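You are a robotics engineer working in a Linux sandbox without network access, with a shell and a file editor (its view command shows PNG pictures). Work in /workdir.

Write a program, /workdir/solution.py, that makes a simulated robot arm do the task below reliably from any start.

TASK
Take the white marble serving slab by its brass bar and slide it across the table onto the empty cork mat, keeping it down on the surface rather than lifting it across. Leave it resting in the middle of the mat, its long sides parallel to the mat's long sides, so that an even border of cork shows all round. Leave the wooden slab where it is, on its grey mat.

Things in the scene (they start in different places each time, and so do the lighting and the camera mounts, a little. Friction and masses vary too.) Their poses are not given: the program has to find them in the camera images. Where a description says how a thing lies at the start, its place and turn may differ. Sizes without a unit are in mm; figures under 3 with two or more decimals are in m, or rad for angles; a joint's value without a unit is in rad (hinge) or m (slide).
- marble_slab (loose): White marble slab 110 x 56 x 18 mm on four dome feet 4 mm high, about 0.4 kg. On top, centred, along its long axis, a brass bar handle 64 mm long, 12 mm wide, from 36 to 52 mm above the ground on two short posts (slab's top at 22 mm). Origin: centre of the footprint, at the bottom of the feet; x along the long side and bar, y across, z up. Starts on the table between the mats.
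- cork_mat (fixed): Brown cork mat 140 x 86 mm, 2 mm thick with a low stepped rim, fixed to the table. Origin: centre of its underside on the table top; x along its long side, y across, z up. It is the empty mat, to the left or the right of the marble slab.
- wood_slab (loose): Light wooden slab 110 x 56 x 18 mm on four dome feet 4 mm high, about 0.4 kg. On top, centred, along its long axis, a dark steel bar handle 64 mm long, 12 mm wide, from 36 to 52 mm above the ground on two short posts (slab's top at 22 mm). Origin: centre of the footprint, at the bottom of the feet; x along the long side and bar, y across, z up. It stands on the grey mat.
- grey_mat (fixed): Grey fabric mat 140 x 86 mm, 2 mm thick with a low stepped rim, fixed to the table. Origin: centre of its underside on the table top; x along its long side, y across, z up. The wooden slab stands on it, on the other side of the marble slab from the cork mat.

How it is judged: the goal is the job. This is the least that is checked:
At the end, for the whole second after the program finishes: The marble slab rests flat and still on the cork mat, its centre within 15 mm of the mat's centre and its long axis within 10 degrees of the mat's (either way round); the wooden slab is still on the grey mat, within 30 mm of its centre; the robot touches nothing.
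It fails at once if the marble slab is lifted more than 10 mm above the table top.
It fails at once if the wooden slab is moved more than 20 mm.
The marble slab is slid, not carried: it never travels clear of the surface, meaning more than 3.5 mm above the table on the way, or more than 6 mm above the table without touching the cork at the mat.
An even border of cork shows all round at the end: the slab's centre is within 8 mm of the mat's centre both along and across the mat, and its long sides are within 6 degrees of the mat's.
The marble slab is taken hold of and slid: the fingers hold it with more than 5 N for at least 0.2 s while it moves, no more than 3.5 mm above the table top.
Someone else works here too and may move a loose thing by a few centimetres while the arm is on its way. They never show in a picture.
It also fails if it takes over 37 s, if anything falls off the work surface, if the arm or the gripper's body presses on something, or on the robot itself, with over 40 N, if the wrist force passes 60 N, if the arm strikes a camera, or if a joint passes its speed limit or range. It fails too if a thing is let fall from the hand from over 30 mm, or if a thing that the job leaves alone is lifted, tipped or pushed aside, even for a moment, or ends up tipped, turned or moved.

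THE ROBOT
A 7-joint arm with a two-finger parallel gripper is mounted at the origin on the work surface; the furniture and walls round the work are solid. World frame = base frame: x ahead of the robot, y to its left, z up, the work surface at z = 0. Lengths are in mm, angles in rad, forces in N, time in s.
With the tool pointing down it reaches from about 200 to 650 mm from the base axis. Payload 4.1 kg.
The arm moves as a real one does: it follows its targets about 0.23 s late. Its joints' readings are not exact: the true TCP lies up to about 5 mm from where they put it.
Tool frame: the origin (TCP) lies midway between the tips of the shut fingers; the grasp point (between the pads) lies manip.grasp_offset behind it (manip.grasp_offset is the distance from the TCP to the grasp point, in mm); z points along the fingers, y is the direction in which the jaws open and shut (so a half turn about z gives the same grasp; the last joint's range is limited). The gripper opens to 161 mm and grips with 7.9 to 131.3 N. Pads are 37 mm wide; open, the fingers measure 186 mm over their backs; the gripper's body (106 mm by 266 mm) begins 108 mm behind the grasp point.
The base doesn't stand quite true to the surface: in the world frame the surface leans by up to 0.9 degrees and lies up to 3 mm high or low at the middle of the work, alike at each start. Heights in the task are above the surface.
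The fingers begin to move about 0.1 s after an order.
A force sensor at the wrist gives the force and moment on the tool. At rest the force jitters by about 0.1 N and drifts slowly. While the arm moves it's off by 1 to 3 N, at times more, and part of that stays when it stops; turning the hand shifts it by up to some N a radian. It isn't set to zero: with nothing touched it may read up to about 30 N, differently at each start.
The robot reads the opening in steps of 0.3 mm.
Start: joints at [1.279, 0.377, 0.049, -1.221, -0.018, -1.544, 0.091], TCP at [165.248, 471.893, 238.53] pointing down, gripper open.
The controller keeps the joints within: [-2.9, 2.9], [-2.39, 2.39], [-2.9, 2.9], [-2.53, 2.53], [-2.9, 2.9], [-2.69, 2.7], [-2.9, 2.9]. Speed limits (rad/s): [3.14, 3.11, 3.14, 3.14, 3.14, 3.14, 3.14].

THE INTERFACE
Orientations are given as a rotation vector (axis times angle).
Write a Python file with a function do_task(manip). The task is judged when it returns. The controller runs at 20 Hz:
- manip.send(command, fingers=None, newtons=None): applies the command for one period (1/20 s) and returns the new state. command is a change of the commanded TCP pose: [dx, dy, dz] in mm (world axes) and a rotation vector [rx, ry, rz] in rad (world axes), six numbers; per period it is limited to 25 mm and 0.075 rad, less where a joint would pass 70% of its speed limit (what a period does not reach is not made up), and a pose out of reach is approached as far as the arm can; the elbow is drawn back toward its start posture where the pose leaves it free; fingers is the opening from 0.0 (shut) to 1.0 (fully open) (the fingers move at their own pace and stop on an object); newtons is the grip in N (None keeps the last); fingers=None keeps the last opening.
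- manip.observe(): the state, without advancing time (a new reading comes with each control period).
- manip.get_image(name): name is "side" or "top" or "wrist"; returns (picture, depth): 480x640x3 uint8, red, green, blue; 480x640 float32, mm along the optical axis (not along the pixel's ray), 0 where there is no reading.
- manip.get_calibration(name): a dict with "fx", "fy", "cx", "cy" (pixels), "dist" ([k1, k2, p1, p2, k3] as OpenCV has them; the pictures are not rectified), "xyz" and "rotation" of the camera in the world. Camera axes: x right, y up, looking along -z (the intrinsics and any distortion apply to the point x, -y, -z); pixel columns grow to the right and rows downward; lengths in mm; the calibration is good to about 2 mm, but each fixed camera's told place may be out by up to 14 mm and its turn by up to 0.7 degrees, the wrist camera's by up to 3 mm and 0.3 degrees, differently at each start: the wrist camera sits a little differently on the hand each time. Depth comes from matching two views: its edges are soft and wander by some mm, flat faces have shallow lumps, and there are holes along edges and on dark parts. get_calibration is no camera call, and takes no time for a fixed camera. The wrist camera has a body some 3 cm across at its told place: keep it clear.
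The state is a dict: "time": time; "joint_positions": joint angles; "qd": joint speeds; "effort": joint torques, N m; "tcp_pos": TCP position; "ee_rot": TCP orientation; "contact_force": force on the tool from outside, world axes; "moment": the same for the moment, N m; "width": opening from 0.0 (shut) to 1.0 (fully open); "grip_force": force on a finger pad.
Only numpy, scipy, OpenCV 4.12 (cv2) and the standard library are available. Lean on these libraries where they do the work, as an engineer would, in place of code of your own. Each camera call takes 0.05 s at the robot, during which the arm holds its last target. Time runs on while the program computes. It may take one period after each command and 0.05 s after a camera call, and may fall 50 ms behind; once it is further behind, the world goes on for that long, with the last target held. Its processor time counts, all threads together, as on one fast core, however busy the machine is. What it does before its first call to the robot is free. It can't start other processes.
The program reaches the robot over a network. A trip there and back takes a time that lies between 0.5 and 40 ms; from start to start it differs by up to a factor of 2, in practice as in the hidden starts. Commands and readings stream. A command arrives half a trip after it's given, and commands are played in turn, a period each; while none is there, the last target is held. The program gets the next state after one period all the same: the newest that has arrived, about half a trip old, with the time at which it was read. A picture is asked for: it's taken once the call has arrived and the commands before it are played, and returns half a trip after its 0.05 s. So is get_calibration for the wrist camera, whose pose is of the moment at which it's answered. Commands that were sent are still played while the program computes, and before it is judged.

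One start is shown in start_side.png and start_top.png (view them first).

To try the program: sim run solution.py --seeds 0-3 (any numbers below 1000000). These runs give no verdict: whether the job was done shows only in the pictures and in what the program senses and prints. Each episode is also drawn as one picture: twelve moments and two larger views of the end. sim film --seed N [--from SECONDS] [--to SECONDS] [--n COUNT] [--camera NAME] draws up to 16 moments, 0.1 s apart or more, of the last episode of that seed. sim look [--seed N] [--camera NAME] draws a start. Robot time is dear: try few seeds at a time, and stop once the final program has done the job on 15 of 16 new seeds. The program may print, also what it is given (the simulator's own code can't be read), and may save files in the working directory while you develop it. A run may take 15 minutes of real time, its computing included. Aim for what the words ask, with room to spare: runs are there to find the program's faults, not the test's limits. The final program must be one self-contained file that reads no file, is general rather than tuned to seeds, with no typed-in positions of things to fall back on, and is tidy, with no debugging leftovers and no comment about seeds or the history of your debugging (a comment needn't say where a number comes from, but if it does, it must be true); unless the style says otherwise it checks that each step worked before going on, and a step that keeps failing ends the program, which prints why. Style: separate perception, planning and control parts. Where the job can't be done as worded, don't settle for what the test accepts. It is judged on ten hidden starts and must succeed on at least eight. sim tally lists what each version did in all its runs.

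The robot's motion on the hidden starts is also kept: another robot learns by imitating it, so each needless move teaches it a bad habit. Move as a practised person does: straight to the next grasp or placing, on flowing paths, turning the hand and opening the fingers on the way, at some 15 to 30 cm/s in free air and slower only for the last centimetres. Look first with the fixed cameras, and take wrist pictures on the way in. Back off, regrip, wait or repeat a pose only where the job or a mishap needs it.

View /workdir/start_side.png

View /workdir/start_top.png

```bash
cd /workdir; ls -la; sim --help; nproc; python3 -c "import numpy,scipy,cv2;print(numpy.__version__,scipy.__version__,cv2.__version__)"
```

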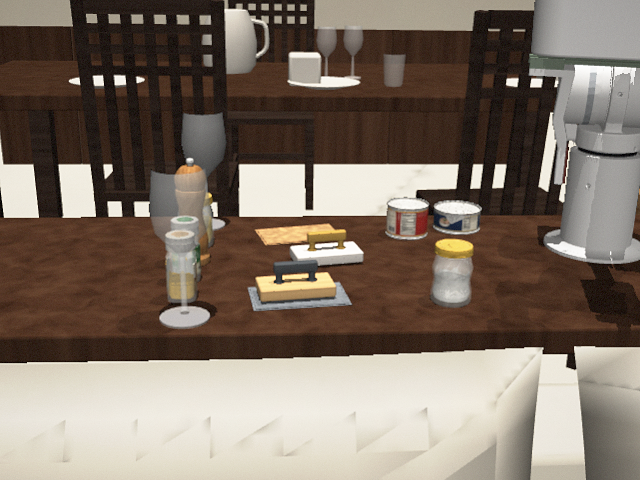

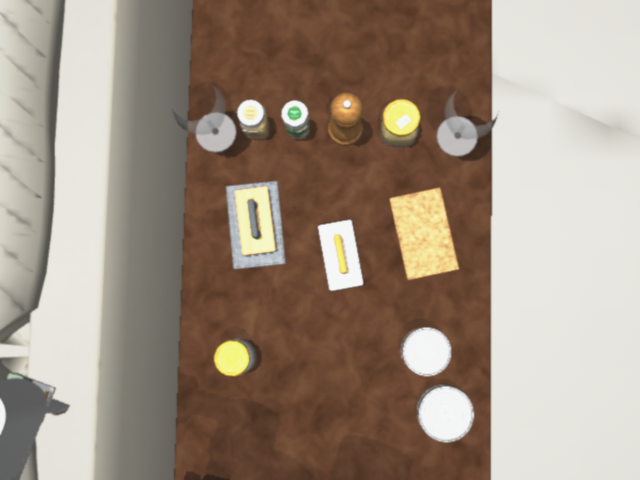

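```text
total 764
drwxr-xr-x  3 agent agent   4096 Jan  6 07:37 .
drwxr-xr-x 23 root  root    4096 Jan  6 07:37 ..
drwxr-xr-x  2 agent agent   4096 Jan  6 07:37 pics
-rw-r--r--  1 agent agent 493631 Jan  1  1970 start_side.png
-rw-r--r--  1 agent agent 271866 Jan  1  1970 start_top.png
usage: sim [-h] {run,look,film,tally} ...

positional arguments:
  {run,look,film,tally}

options:
  -h, --help            show this help message and exit
4
2.3.5 1.16.1 4.12.0
```

```bash
cd /workdir; for c in run look film tally; do sim $c --help; done; for s in 1 2 3 4 5 6; do sim look --seed $s --camera top; done; ls pics
```

```bash
cd /workdir; mkdir -p dev; cat > probe.py <<'E'
import numpy as np, pickle, time
def do_task(manip):
    s=manip.observe(); print(s); print(manip.grasp_offset, [a for a in dir(manip) if not a.startswith('_')])
    d={'s':s}
    for n in ('top','side','wrist'):
        d[n]=(*manip.get_image(n),manip.get_calibration(n)); print(n,d[n][2])
    pickle.dump(d,open('dev/p_%d.pkl'%int(abs(d['top'][2]['xyz'][0]*1000)),'wb'))
E
sim run probe.py --seeds 0-3; ls dev
```

```text
usage: sim run [-h] [--seeds SEEDS] [--film] program

positional arguments:
  program

options:
  -h, --help     show this help message and exit
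  --seeds SEEDS
  --film
usage: sim look [-h] [--seed SEED] [--camera CAMERA]

options:
  -h, --help       show this help message and exit
  --seed SEED
  --camera CAMERA
usage: sim film [-h] [--seed SEED] [--from START] [--to STOP] [--n N]
                [--camera CAMERA]

options:
  -h, --help       show this help message and exit
  --seed SEED
  --from START
  --to STOP
  --n N
  --camera CAMERA
usage: sim tally [-h] [program]

positional arguments:
  program

options:
  -h, --help  show this help message and exit
picture: /workdir/pics/look_1.png
picture: /workdir/pics/look_2.png
picture: /workdir/pics/look_3.png
picture: /workdir/pics/look_4.png
picture: /workdir/pics/look_5.png
picture: /workdir/pics/look_6.png
look_1.png
look_2.png
look_3.png
look_4.png
look_5.png
look_6.png
```

```text
seed 0: ran (1.61 s)
  peaks (forces smoothed over 0.04 s; joint_speed as a share of its limit): {'wrist_N': 0.05, 'joint_speed': 0.0}
  printed:
    {'time': 0.0, 'joint_positions': array([ 1.27900241,  0.37720386,  0.04935927, -1.22072772, -0.01804507,
           -1.54416375,  0.09130337]), 'qd': array([-2.46336757e-03, -1.28082160e-03, -2.28230794e-03,  3.14116513e-05,
            1.50363271e-03,  3.70258669e-03,  8.24220148e-04]), 'effort': array([-1.63499366e-01, -3.77432664e+01, -1.79412555e+00,  1.93733044e+01,
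           -1.48886503e+00,  2.57110452e-02,  5.23155095e-03]), 'tcp_pos': array([165.14984439, 471.88478786, 238.50854974]), 'ee_rot': array([-2.56223005e+00, -1.81776470e+00,  2.34872412e-04]), 'contact_force': array([  4.18332189,   7.94481285, -13.30146703]), 'moment': array([ 0.194706  , -0.25040399, -0.08981546]), 'grip_force': 0.0, 'width': 1.0006690620740923}
    11.5 ['MotionError', 'get_calibration', 'get_image', 'grasp_offset', 'observe', 'send']
    top {'fx': 806.8842435366105, 'fy': 806.8842435366105, 'cx': 338.0371795707956, 'cy': 243.5206783969491, 'dist': array([-0.01640275,  0.        ,  0.        ,  0.        ,  0.        ]), 'xyz': array([ 393.78725915,   86.93577004, 1352.6995052 ]), 'rotation': array([ 0.05434675, -0.05817329, -1.57297975])}
    side {'fx': 810.2145745334701, 'fy': 810.2145745334701, 'cx': 325.03986715782565, 'cy': 244.0959799548213, 'dist': array([-0.0105809,  0.       ,  0.       ,  0.       ,  0.       ]), 'xyz': array([ 535.91525974, 1316.32860661,  455.00169669]), 'rotation': array([0.04634818, 1.80700988, 2.51288414])}
    wrist {'fx': 441.26621878051424, 'fy': 441.26621878051424, 'cx': 322.7213614245034, 'cy': 236.67120858208256, 'dist': array([-0.09233984,  0.        ,  0.        ,  0.        ,  0.        ]), 'xyz': array([198.02358731, 553.47352438, 465.2789266 ]), 'rotation': array([-0.25319262,  0.04379807, -0.33455907])}
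seed 1: ran (1.61 s)
  peaks (forces smoothed over 0.04 s; joint_speed as a share of its limit): {'wrist_N': 0.05, 'joint_speed': 0.0}
  printed:
    {'time': 0.0, 'joint_positions': array([ 1.27900473,  0.37720598,  0.04935604, -1.22073003, -0.01804442,
           -1.54415762,  0.09129878]), 'qd': array([-0.00208019, -0.00030769,  0.00271696,  0.00229826,  0.00183255,
            0.00171361,  0.00157493]), 'effort': array([-1.62740615e-01, -3.77376206e+01, -1.79141139e+00,  1.93800251e+01,
           -1.48383579e+00,  2.78794395e-02,  5.14315244e-03]), 'tcp_pos': array([165.15022567, 471.88595103, 238.50678507]), 'ee_rot': array([-2.56222589e+00, -1.81776929e+00,  2.32462035e-04]), 'contact_force': array([ 1.15672113, -7.64213481, -3.43180091]), 'moment': array([-0.08298592,  0.02116977, -0.08818048]), 'grip_force': 0.0, 'width': 1.0006690620740923}
    11.5 ['MotionError', 'get_calibration', 'get_image', 'grasp_offset', 'observe', 'send']
    top {'fx': 806.8842435366105, 'fy': 806.8842435366105, 'cx': 338.0371795707956, 'cy': 243.5206783969491, 'dist': array([-0.01640275,  0.        ,  0.        ,  0.        ,  0.        ]), 'xyz': array([ 383.6191563 ,   79.25057702, 1341.92111975]), 'rotation': array([ 0.03589112, -0.03928148, -1.58942722])}
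    side {'fx': 810.2145745334701, 'fy': 810.2145745334701, 'cx': 325.03986715782565, 'cy': 244.0959799548213, 'dist': array([-0.0105809,  0.       ,  0.       ,  0.       ,  0.       ]), 'xyz': array([ 553.83261418, 1320.52090862,  479.07723165]), 'rotation': array([0.0642673 , 1.77842592, 2.51565883])}
    wrist {'fx': 441.26621878051424, 'fy': 441.26621878051424, 'cx': 322.7213614245034, 'cy': 236.67120858208256, 'dist': array([-0.09233984,  0.        ,  0.        ,  0.        ,  0.        ]), 'xyz': array([198.02310338, 553.47373205, 465.27816265]), 'rotation': array([-0.25319256,  0.0437983 , -0.33455912])}
seed 2: ran (1.58 s)
  peaks (forces smoothed over 0.04 s; joint_speed as a share of its limit): {'wrist_N': 0.05, 'joint_speed': 0.0}
  printed:
    {'time': 0.0, 'joint_positions': array([ 1.27900785,  0.37720606,  0.04935753, -1.22072794, -0.01804694,
           -1.54415576,  0.09130033]), 'qd': array([ 0.00179041,  0.00073779,  0.00145812, -0.00187889,  0.00150908,
            0.00037659,  0.00076494]), 'effort': array([-1.63601219e-01, -3.77428028e+01, -1.79984953e+00,  1.93732428e+01,
           -1.48731829e+00,  2.60942197e-02, -8.75306869e-04]), 'tcp_pos': array([165.14953733, 471.88815066, 238.50753225]), 'ee_rot': array([-2.56222232e+00, -1.81777252e+00,  2.25799233e-04]), 'contact_force': array([ -0.31363025,  -2.85612811, -11.43308615]), 'moment': array([ 0.09731206,  0.16035168, -0.04377283]), 'grip_force': 0.0, 'width': 1.0006690620740923}
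    11.5 ['MotionError', 'get_calibration', 'get_image', 'grasp_offset', 'observe', 'send']
    top {'fx': 806.8842435366105, 'fy': 806.8842435366105, 'cx': 338.0371795707956, 'cy': 243.5206783969491, 'dist': array([-0.01640275,  0.        ,  0.        ,  0.        ,  0.        ]), 'xyz': array([ 377.07966737,   67.95082834, 1379.7739909 ]), 'rotation': array([ 0.0610925 , -0.05375914, -1.60090461])}
    side {'fx': 810.2145745334701, 'fy': 810.2145745334701, 'cx': 325.03986715782565, 'cy': 244.0959799548213, 'dist': array([-0.0105809,  0.       ,  0.       ,  0.       ,  0.       ]), 'xyz': array([ 561.10859244, 1320.39193428,  475.54564125]), 'rotation': array([0.0251603 , 1.77843024, 2.51390328])}
    wrist {'fx': 441.26621878051424, 'fy': 441.26621878051424, 'cx': 322.7213614245034, 'cy': 236.67120858208256, 'dist': array([-0.09233984,  0.        ,  0.        ,  0.        ,  0.        ]), 'xyz': array([198.02372319, 553.47415687, 465.27728814]), 'rotation': array([-0.2531932 ,  0.04379856, -0.33455915])}
seed 3: ran (1.61 s)
  peaks (forces smoothed over 0.04 s; joint_speed as a share of its limit): {'wrist_N': 0.05, 'joint_speed': 0.0}
  printed:
    {'time': 0.0, 'joint_positions': array([ 1.2790056 ,  0.37720565,  0.04935521, -1.2207282 , -0.0180413 ,
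           -1.54415884,  0.09130106]), 'qd': array([ 0.00042263,  0.00125494, -0.0006293 , -0.0012688 ,  0.00023958,
           -0.00186973,  0.00042323]), 'effort': array([-1.57869230e-01, -3.77403918e+01, -1.79690190e+00,  1.93680868e+01,
           -1.48746507e+00,  2.93712011e-02,  6.32146131e-03]), 'tcp_pos': array([165.14899536, 471.88648655, 238.50745083]), 'ee_rot': array([-2.56222574e+00, -1.81776478e+00,  2.34213847e-04]), 'contact_force': array([3.7707041 , 0.03733576, 0.45467515]), 'moment': array([ 0.00186538, -0.05269352, -0.03040755]), 'grip_force': 0.0, 'width': 1.0006690620740923}
    11.5 ['MotionError', 'get_calibration', 'get_image', 'grasp_offset', 'observe', 'send']
    top {'fx': 806.8842435366105, 'fy': 806.8842435366105, 'cx': 338.0371795707956, 'cy': 243.5206783969491, 'dist': array([-0.01640275,  0.        ,  0.        ,  0.        ,  0.        ]), 'xyz': array([ 391.36754369,   68.01363106, 1372.93679635]), 'rotation': array([ 0.0411907 , -0.04577182, -1.5824677 ])}
    side {'fx': 810.2145745334701, 'fy': 810.2145745334701, 'cx': 325.03986715782565, 'cy': 244.0959799548213, 'dist': array([-0.0105809,  0.       ,  0.       ,  0.       ,  0.       ]), 'xyz': array([ 535.4376201 , 1321.50490203,  473.75683743]), 'rotation': array([0.06952205, 1.80860502, 2.54886837])}
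    wrist {'fx': 441.26621878051424, 'fy': 441.26621878051424, 'cx': 322.7213614245034, 'cy': 236.67120858208256, 'dist': array([-0.09233984,  0.        ,  0.        ,  0.        ,  0.        ]), 'xyz': array([198.02371325, 553.47388444, 465.27842326]), 'rotation': array([-0.25319256,  0.0437983 , -0.33455912])}
4 run
p_377079.pkl
p_383619.pkl
p_391367.pkl
p_393787.pkl
```

```bash
cd /workdir; cat > dev/m.py <<'E'
import cv2,numpy as np,pickle,glob
ims=[cv2.imread(f'pics/look_{i}.png') for i in range(1,7)]
print(ims[0].shape)
cv2.imwrite('dev/a.png',np.vstack([np.hstack(ims[:3]),np.hstack(ims[3:])]))
d=pickle.load(open('dev/p_393787.pkl','rb'))
rows=[]
for n in('top','side','wrist'):
    im,z,c=d[n]
    lo,hi={'top':(1200,1400),'side':(800,1800),'wrist':(100,700)}[n]
    zz=cv2.applyColorMap(np.clip((z-lo)/(hi-lo)*255,0,255).astype('u1'),cv2.COLORMAP_TURBO);zz[z==0]=0
    rows.append(np.vstack([im[...,::-1],zz]))
cv2.imwrite('dev/b.png',np.hstack(rows))
E
python3 dev/m.py
```

View /workdir/dev/a.png

View /workdir/dev/b.png

```text
(480, 640, 3)
```

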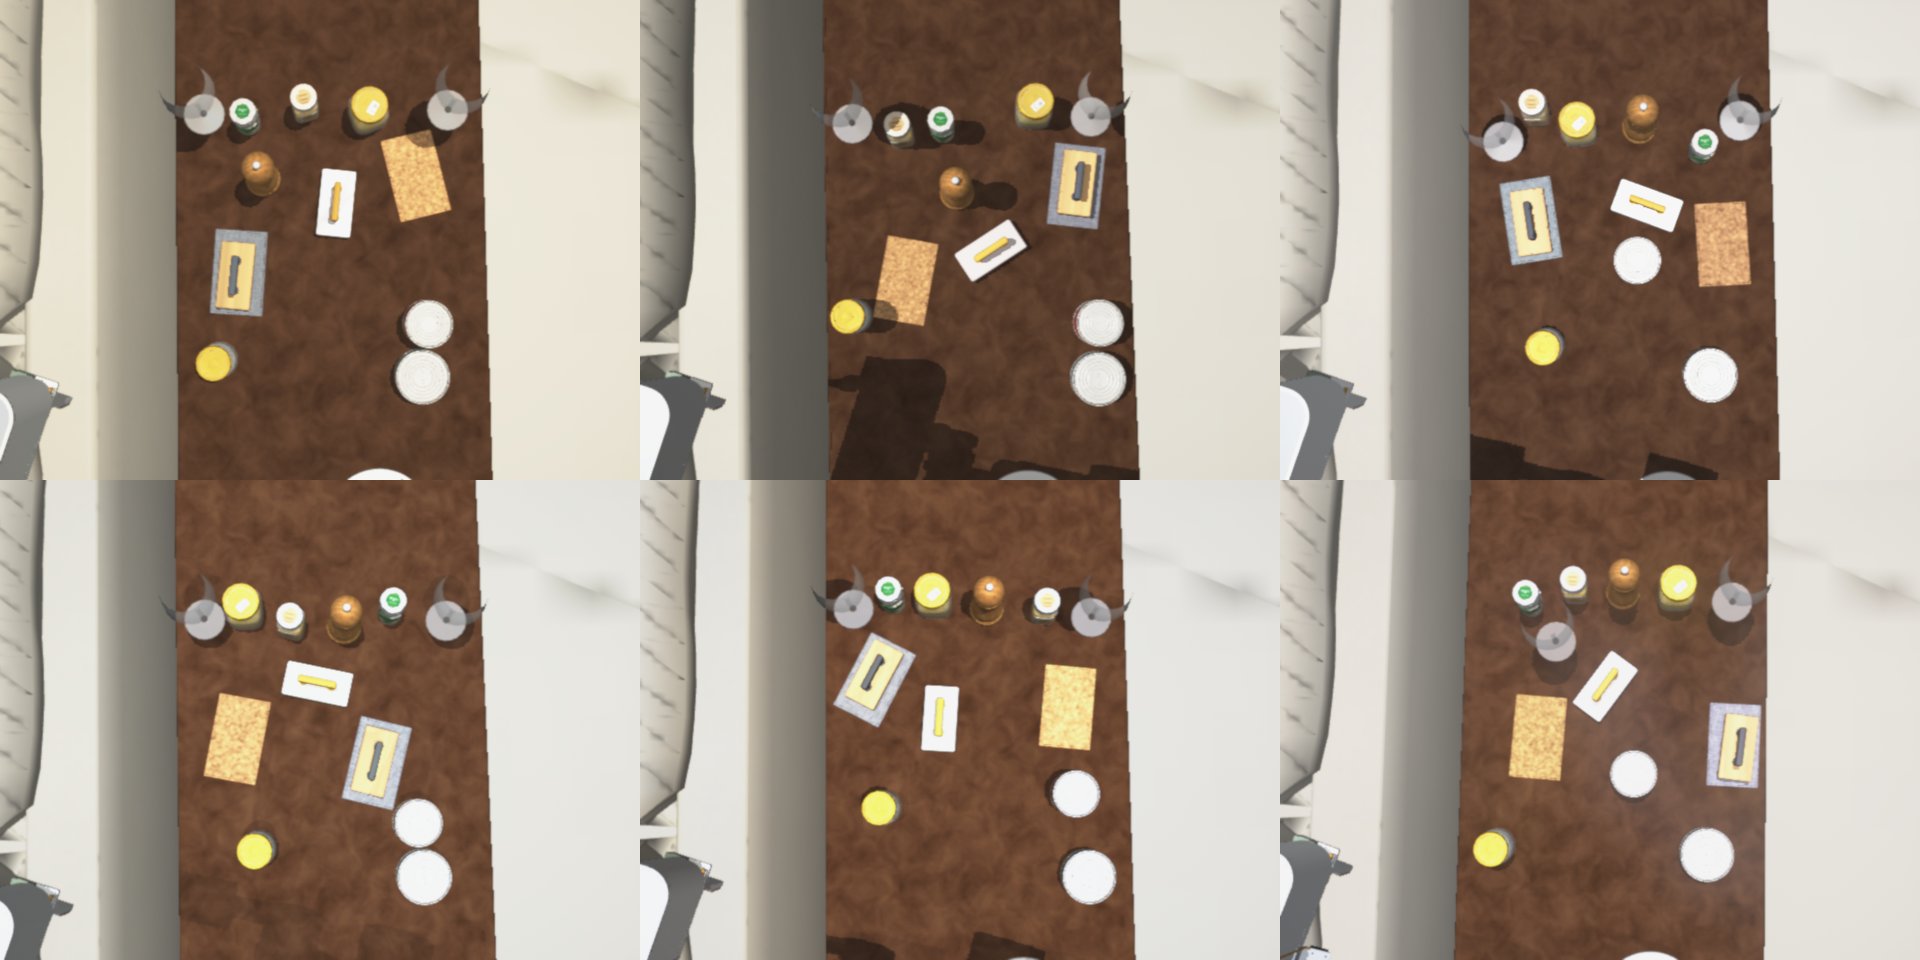

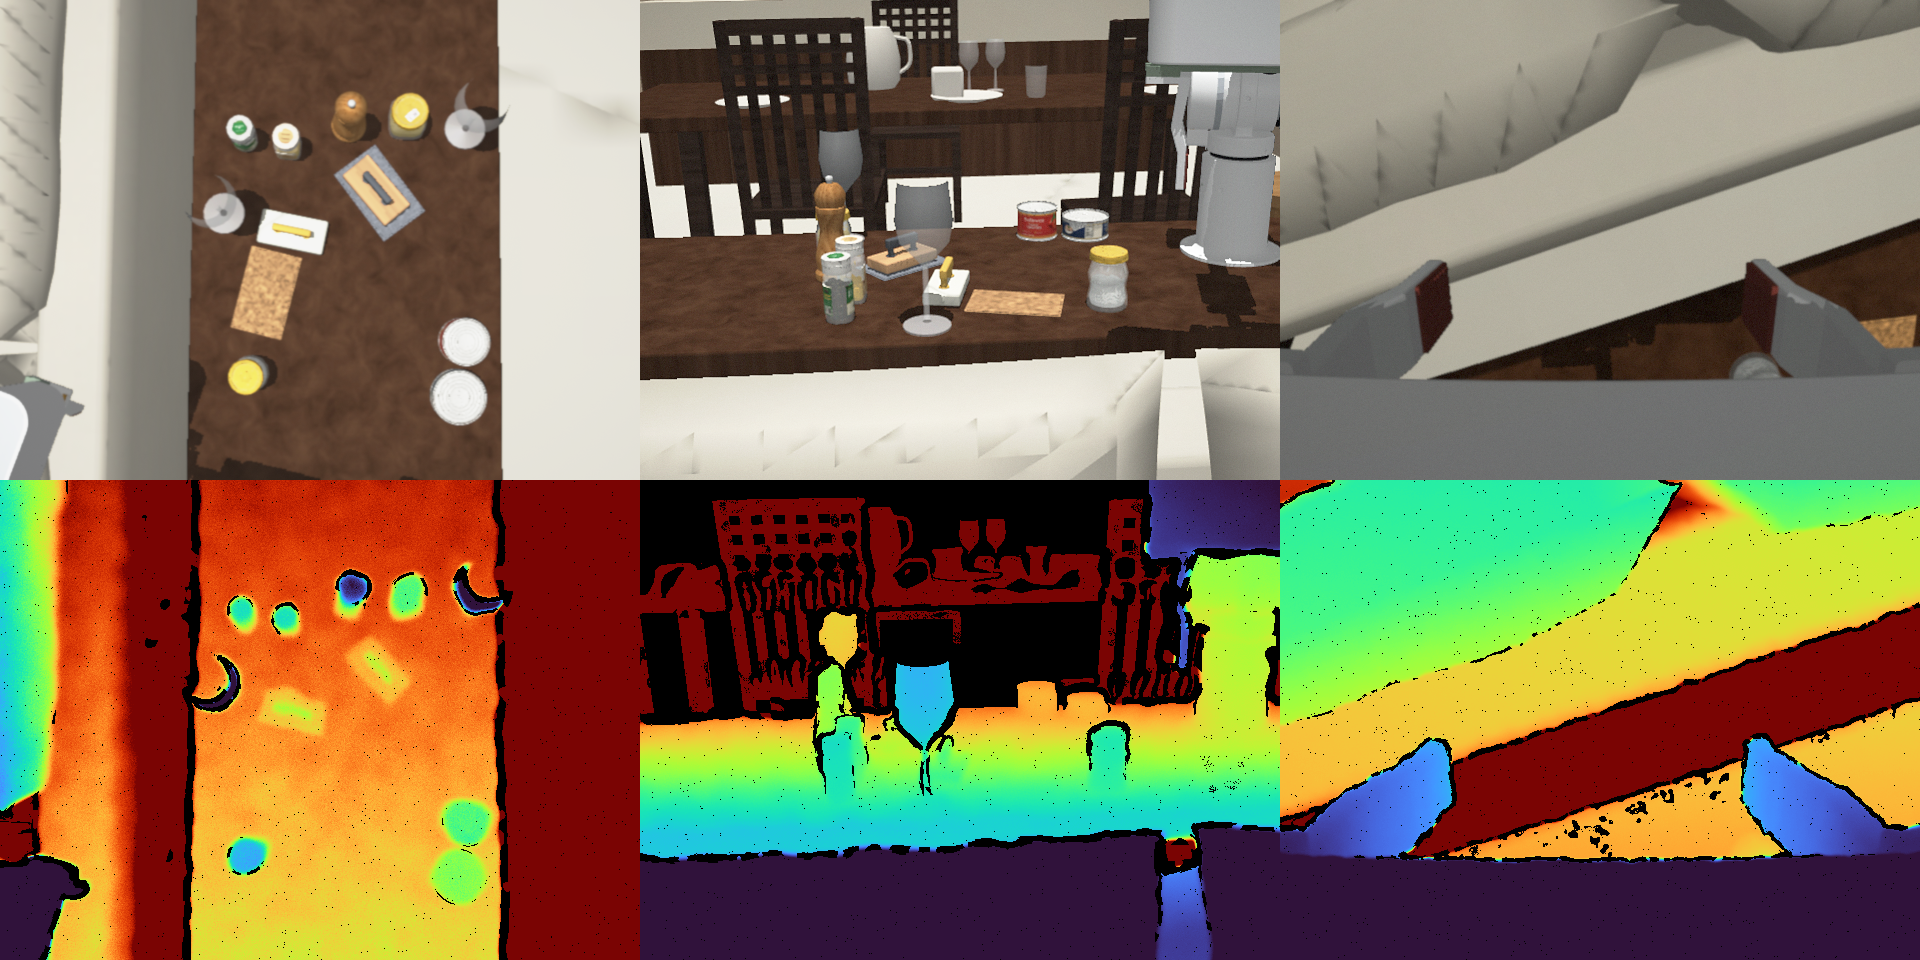

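```bash
cd /workdir; for s in $(seq 7 30); do sim look --seed $s --camera top >/dev/null; done; cat > dev/m.py <<'E'
import cv2,numpy as np,pickle,glob
ims=[cv2.imread(f'pics/look_{i}.png')[40:440,150:520] for i in range(7,31)]
for i,m in enumerate(ims): 
    ims[i]=m.copy();cv2.putText(ims[i],str(i+7),(40,25),0,0.8,(255,255,255),2)
cv2.imwrite('dev/a.png',np.vstack([np.hstack(ims[i:i+6]) for i in range(0,24,6)]))
from scipy.spatial.transform import Rotation as R
def cloud(z,c):
    v,u=np.mgrid[:480,:640]
    K=np.array([[c['fx'],0,c['cx']],[0,c['fy'],c['cy']],[0,0,1]])
    n=cv2.undistortPoints(np.stack([u,v],-1).reshape(-1,1,2).astype('f4'),K,c['dist']).reshape(480,640,2)
    p=np.dstack([n[...,0]*z,-n[...,1]*z,-z])
    return p@R.from_rotvec(c['rotation']).as_matrix().T+c['xyz']
import matplotlib; matplotlib.use('Agg'); import matplotlib.pyplot as plt
fig,ax=plt.subplots(3,3,figsize=(20,16))
for k,f in enumerate(['p_393787','p_383619','p_377079']):
  d=pickle.load(open(f'dev/{f}.pkl','rb'))
  for j,n in enumerate(('top','side')):
    im,z,c=d[n];P=cloud(z,c)[z>0];P=P[(P[:,0]>0)&(P[:,0]<800)&(P[:,1]<700)&(P[:,1]>-400)&(P[:,2]>-30)]
    P=P[np.argsort(P[:,2])]
    s=ax[j,k].scatter(P[:,0],P[:,1],c=P[:,2],s=2,cmap='turbo',vmin=-20,vmax=260);ax[j,k].set_aspect(1)
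    Q=P[(abs(P[:,1]-30)<300)];ax[2,k].plot(Q[:,0],Q[:,2],'.',ms=1);ax[2,k].grid(True)
plt.colorbar(s);plt.tight_layout();plt.savefig('dev/b.png',dpi=90)
E
python3 dev/m.py
```

View /workdir/dev/a.png

View /workdir/dev/b.png

```text
Traceback (most recent call last):
  File "/workdir/dev/m.py", line 13, in <module>
    import matplotlib; matplotlib.use('Agg'); import matplotlib.pyplot as plt
    ^^^^^^^^^^^^^^^^^
ModuleNotFoundError: No module named 'matplotlib'
```

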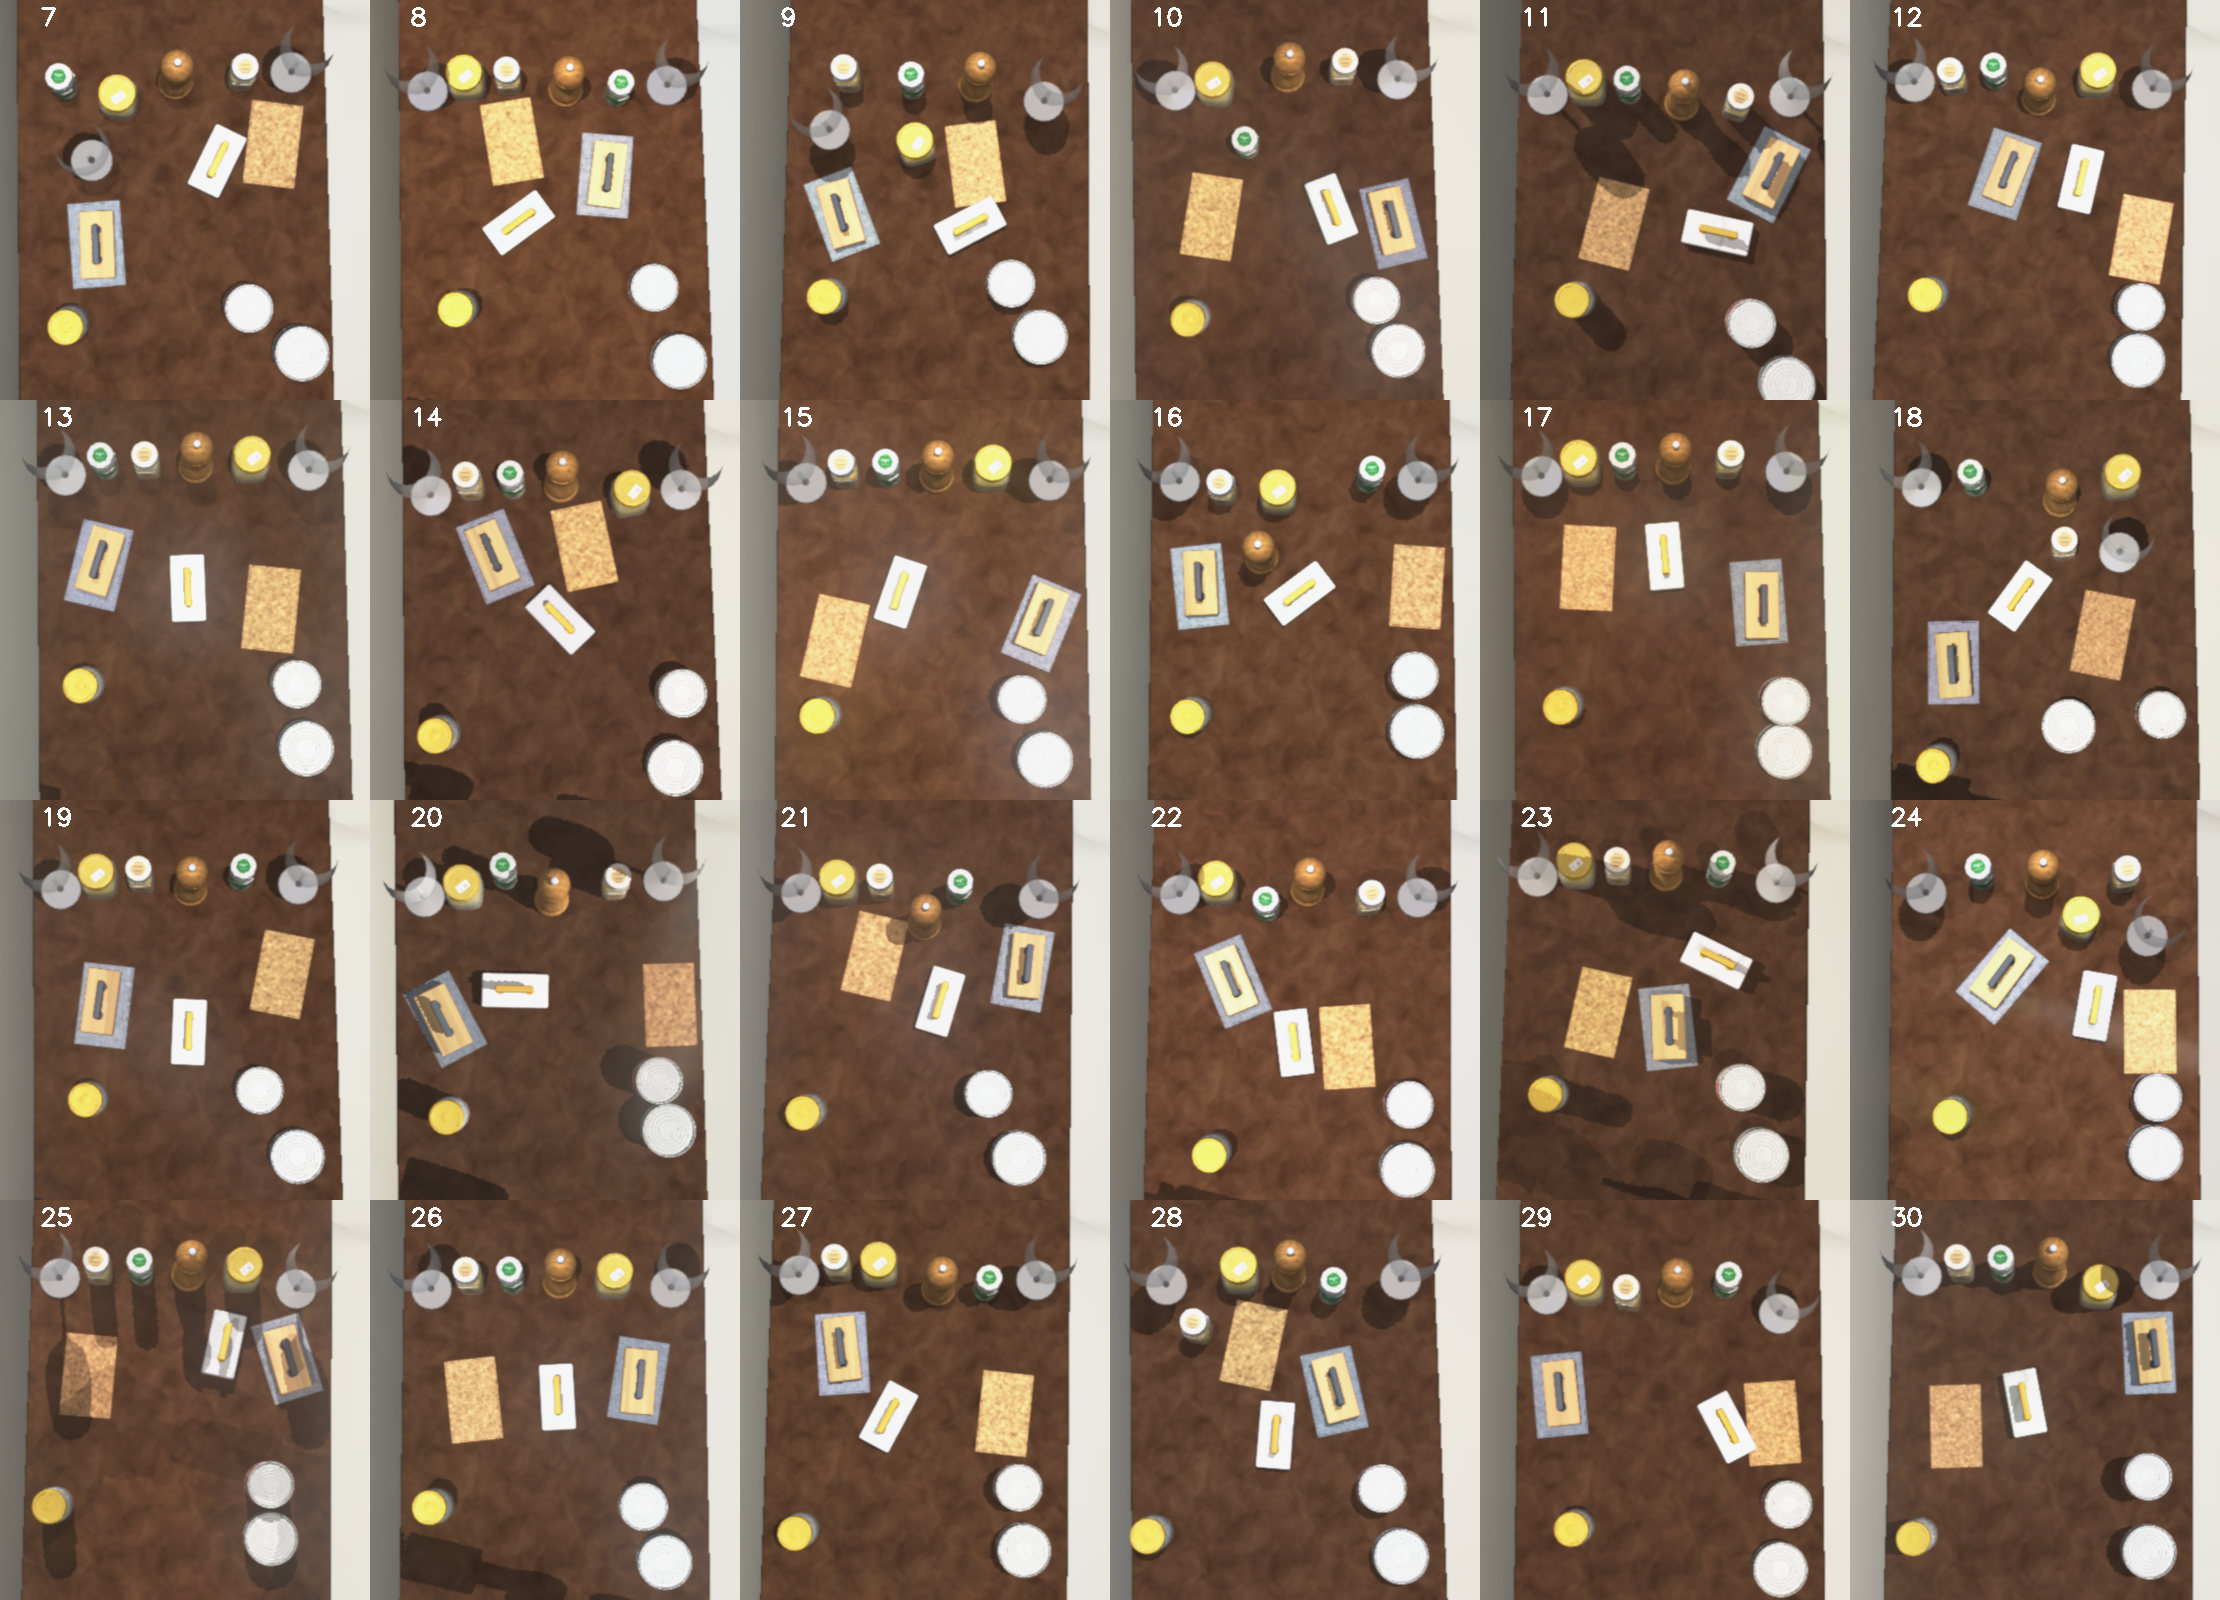

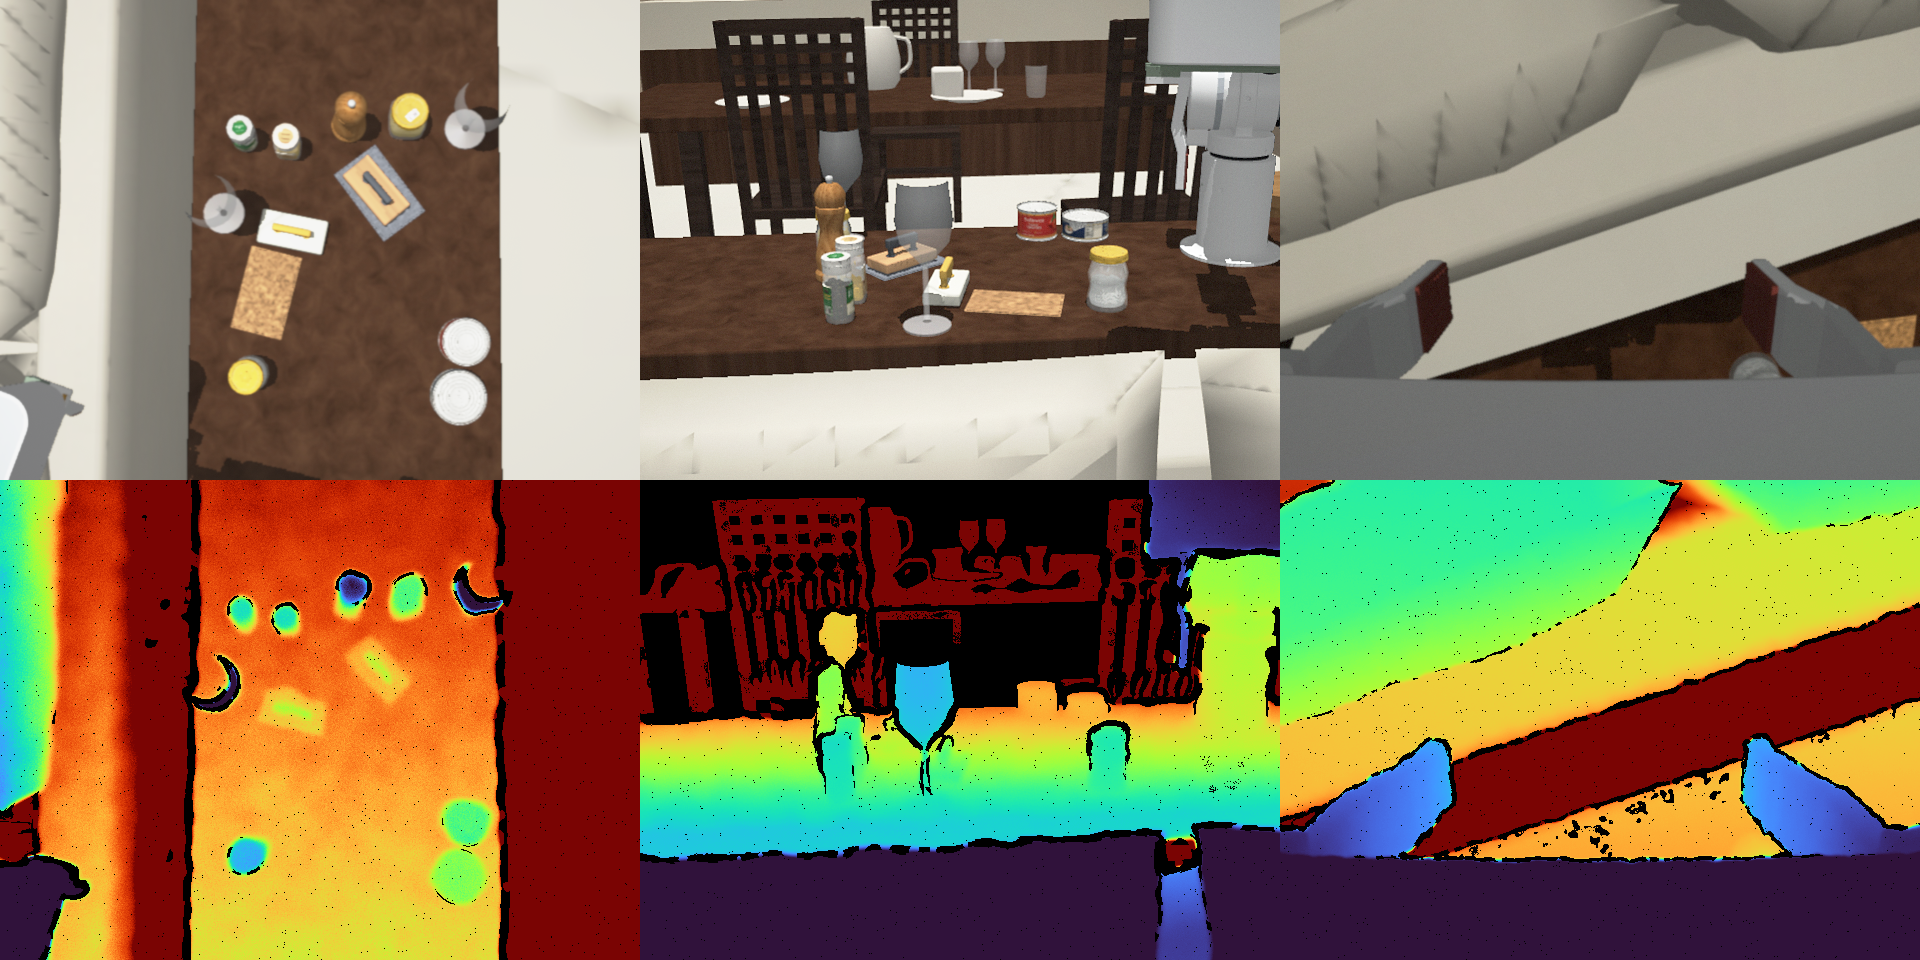

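```bash
cd /workdir; cat > dev/u.py <<'E'
import cv2,numpy as np,pickle,glob
from scipy.spatial.transform import Rotation as R
def cloud(z,c):
    v,u=np.mgrid[:480,:640]
    K=np.array([[c['fx'],0,c['cx']],[0,c['fy'],c['cy']],[0,0,1]])
    n=cv2.undistortPoints(np.stack([u,v],-1).reshape(-1,1,2).astype('f4'),K,c['dist']).reshape(480,640,2)
    p=np.dstack([n[...,0]*z,-n[...,1]*z,-z])
    return p@R.from_rotvec(c['rotation']).as_matrix().T+c['xyz']
def plot(a,b,c,ar,br,s=0.8,cr=(-20,280),step=100):
    W,H=int((ar[1]-ar[0])*s),int((br[1]-br[0])*s);im=np.zeros((H,W,3),'u1')
    o=np.argsort(c);a,b,c=a[o],b[o],c[o]
    u=((a-ar[0])*s).astype(int);v=((br[1]-b)*s).astype(int);k=(u>=0)&(u<W-1)&(v>=0)&(v<H-1)
    col=cv2.applyColorMap(np.clip((c[k]-cr[0])/(cr[1]-cr[0])*255,0,255).astype('u1')[:,None],cv2.COLORMAP_TURBO)[:,0]
    for du in(0,1):
      for dv in (0,1): im[v[k]+dv,u[k]+du]=col
    for x in range(-1000,1500,step):
        X=int((x-ar[0])*s);Y=int((br[1]-x)*s)
        cv2.line(im,(X,0),(X,H),(90,90,90));cv2.putText(im,str(x),(X,12),0,.4,(255,255,255))
        cv2.line(im,(0,Y),(W,Y),(90,90,90));cv2.putText(im,str(x),(0,Y),0,.4,(255,255,255))
    return im
E
cat > dev/m.py <<'E'
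from u import *
cols=[]
for k,f in enumerate(['p_393787','p_383619','p_377079']):
  d=pickle.load(open(f'dev/{f}.pkl','rb'));r=[];A=[]
  for j,n in enumerate(('top','side')):
    im,z,c=d[n];P=cloud(z,c)[z>0];P=P[(P[:,0]>0)&(P[:,0]<800)&(P[:,1]<700)&(P[:,1]>-400)&(P[:,2]>-30)]
    r.append(plot(*P.T,(0,800),(-250,600)))
    Q=P[(abs(P[:,1]-30)<300)];A.append(np.c_[Q,np.full(len(Q),100+j*150)])
  A=np.vstack(A);r.append(plot(A[:,0],A[:,2],A[:,3],(0,800),(-30,300),step=50))
  cols.append(np.vstack(r))
cv2.imwrite('dev/b.png',np.hstack(cols))
d=pickle.load(open('dev/p_393787.pkl','rb'));im,z,c=d['wrist'];s=d['s']
Rt=R.from_rotvec(s['ee_rot']).as_matrix();print(Rt.round(3))
print((c['xyz']-s['tcp_pos'])@Rt,(Rt.T@R.from_rotvec(c['rotation']).as_matrix()).round(3))
P=(cloud(z,c)[(z>0)&(z<280)]-s['tcp_pos'])@Rt
cv2.imwrite('dev/a.png',np.hstack([plot(P[:,1],-P[:,2],P[:,0],(-200,200),(-50,300),2,(-100,100),50),plot(P[:,0],-P[:,2],P[:,1],(-200,200),(-50,300),2,(-100,100),50)]))
E
python3 dev/m.py; sim look --seed 0 --camera xx
```

View /workdir/dev/b.png

View /workdir/dev/a.png

```bash
cd /workdir; ls run pics dev/run 2>/dev/null
```

```text
[[ 0.33   0.944 -0.   ]
 [ 0.944 -0.33  -0.   ]
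 [-0.    -0.    -1.   ]]
[  87.84713403    4.04239561 -226.77907488] [[ 0.     0.967  0.253]
 [ 1.    -0.     0.001]
 [ 0.001  0.253 -0.967]]
refused: cameras: side, top, wrist
```

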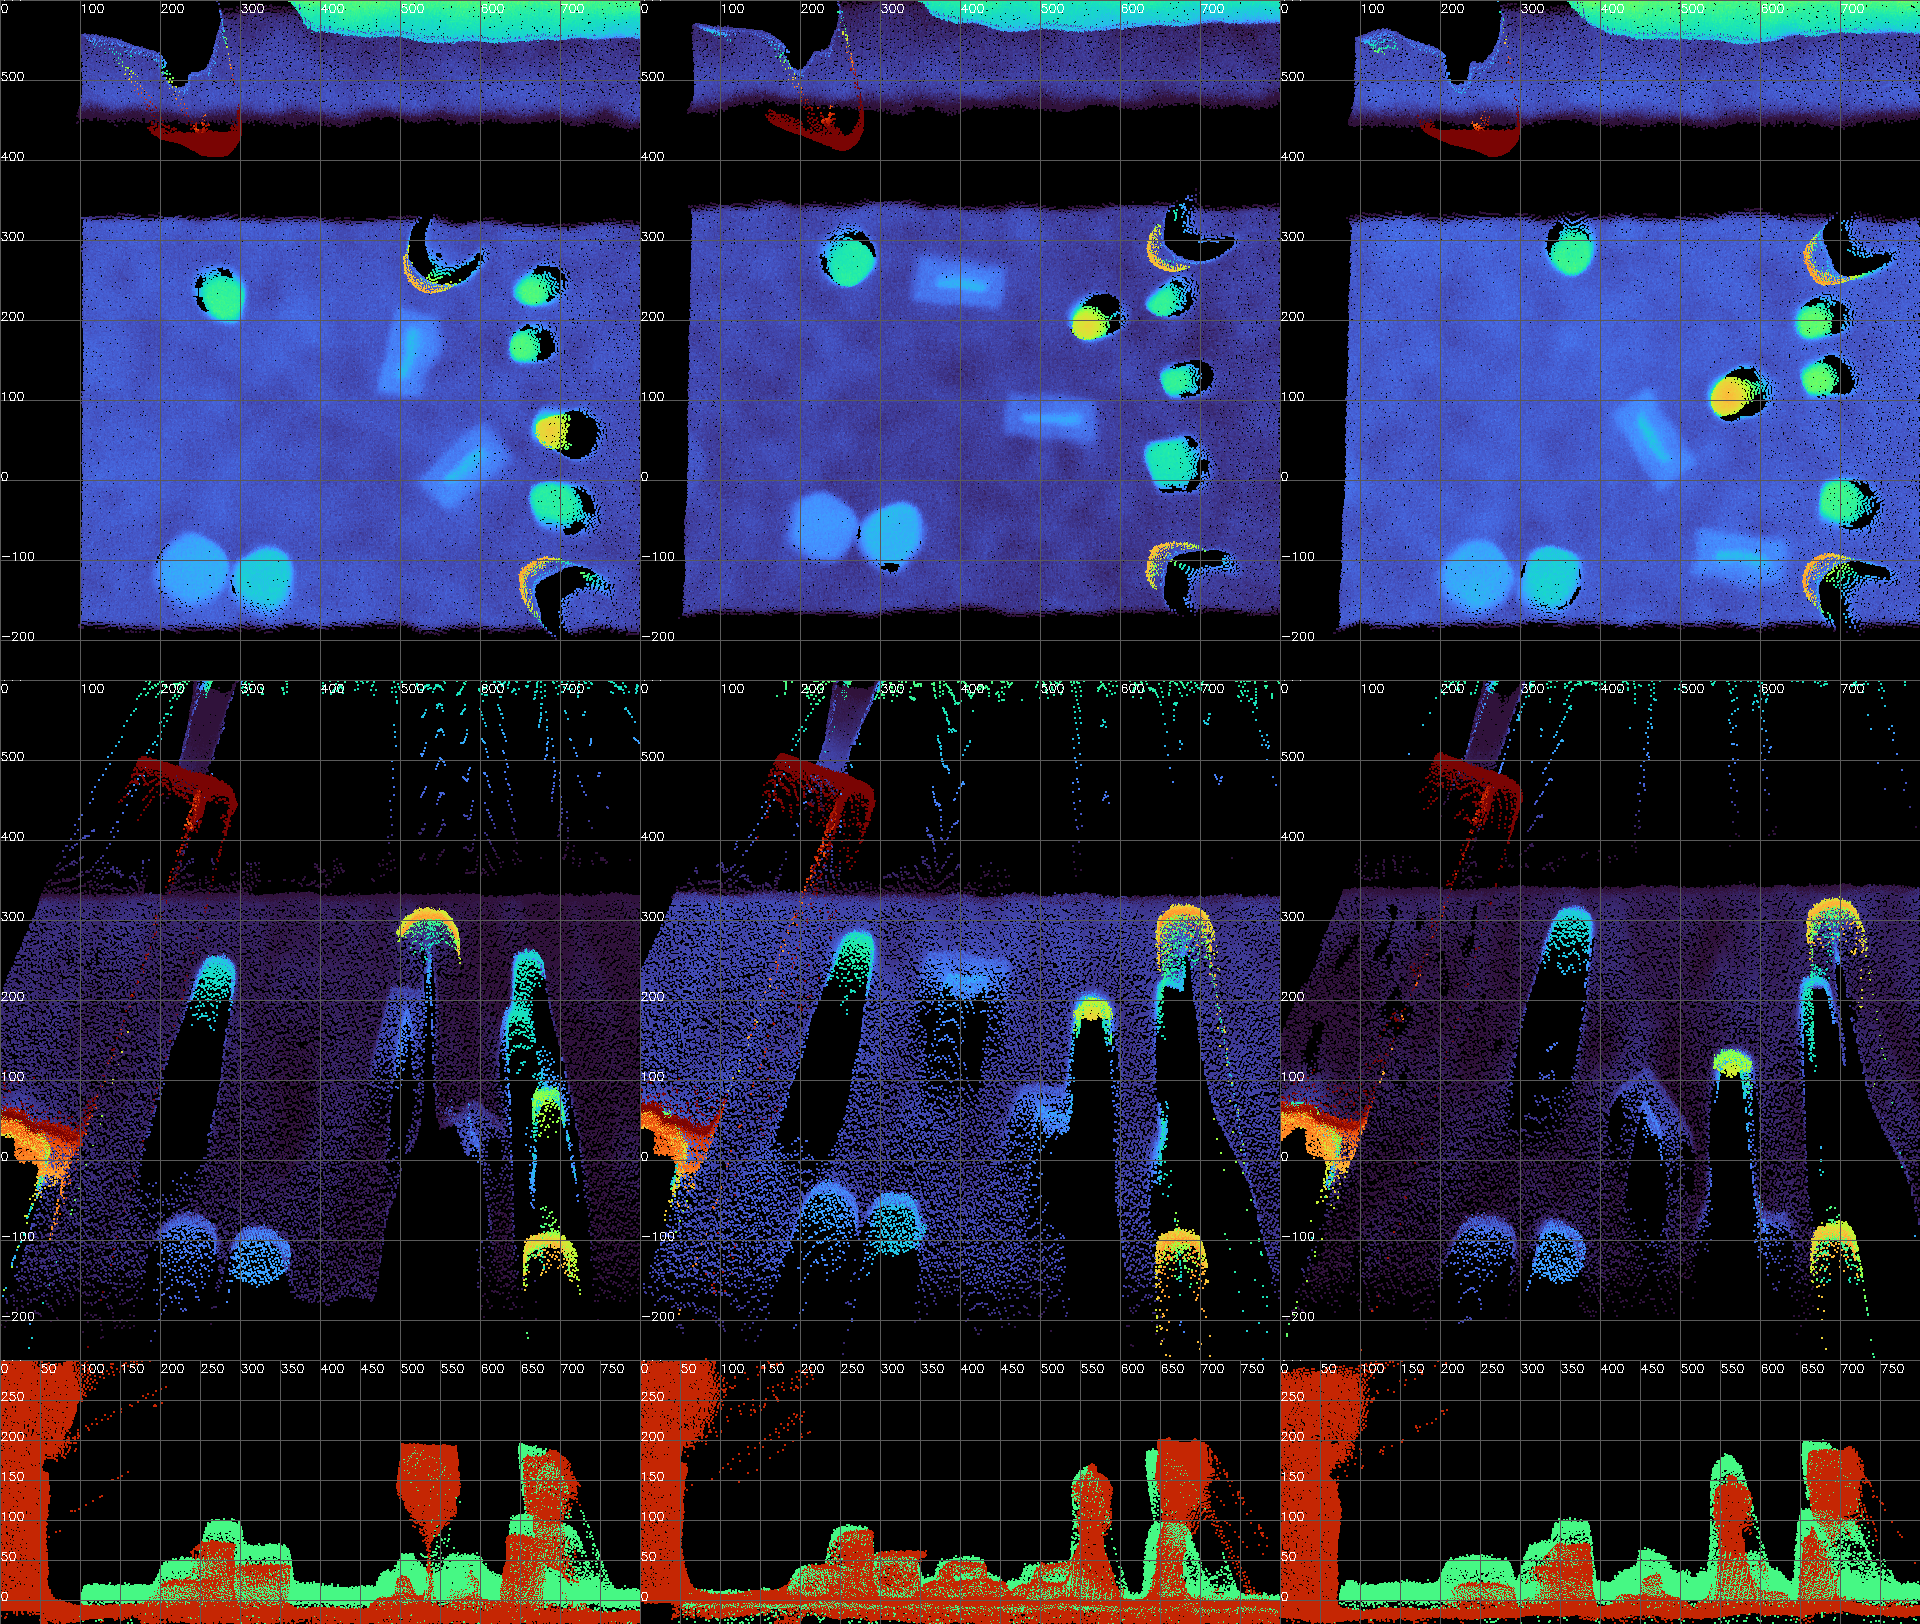

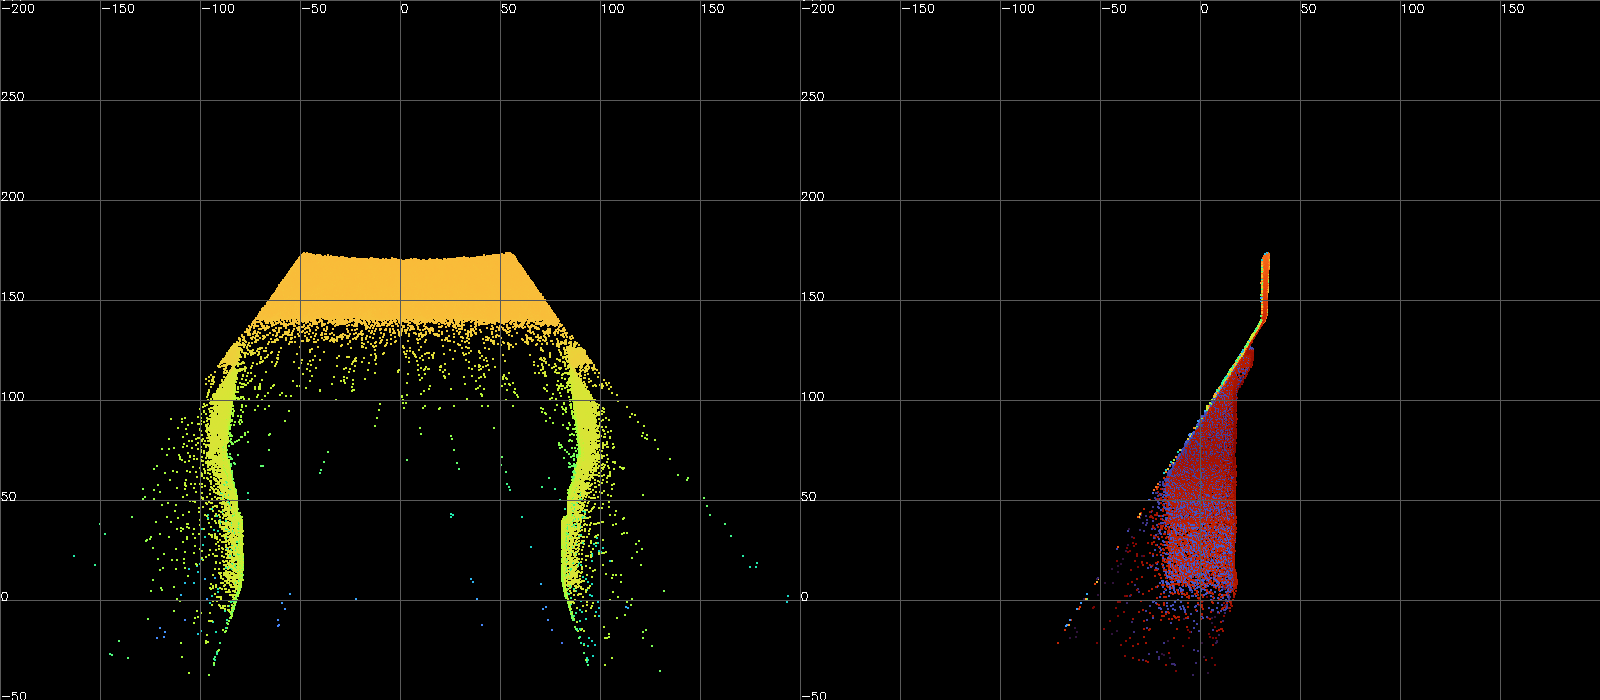

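```text
pics:
look_1.png
look_10.png
look_11.png
look_12.png
look_13.png
look_14.png
look_15.png
look_16.png
look_17.png
look_18.png
look_19.png
look_2.png
look_20.png
look_21.png
look_22.png
look_23.png
look_24.png
look_25.png
look_26.png
look_27.png
look_28.png
look_29.png
look_3.png
look_30.png
look_4.png
look_5.png
look_6.png
look_7.png
look_8.png
look_9.png
```

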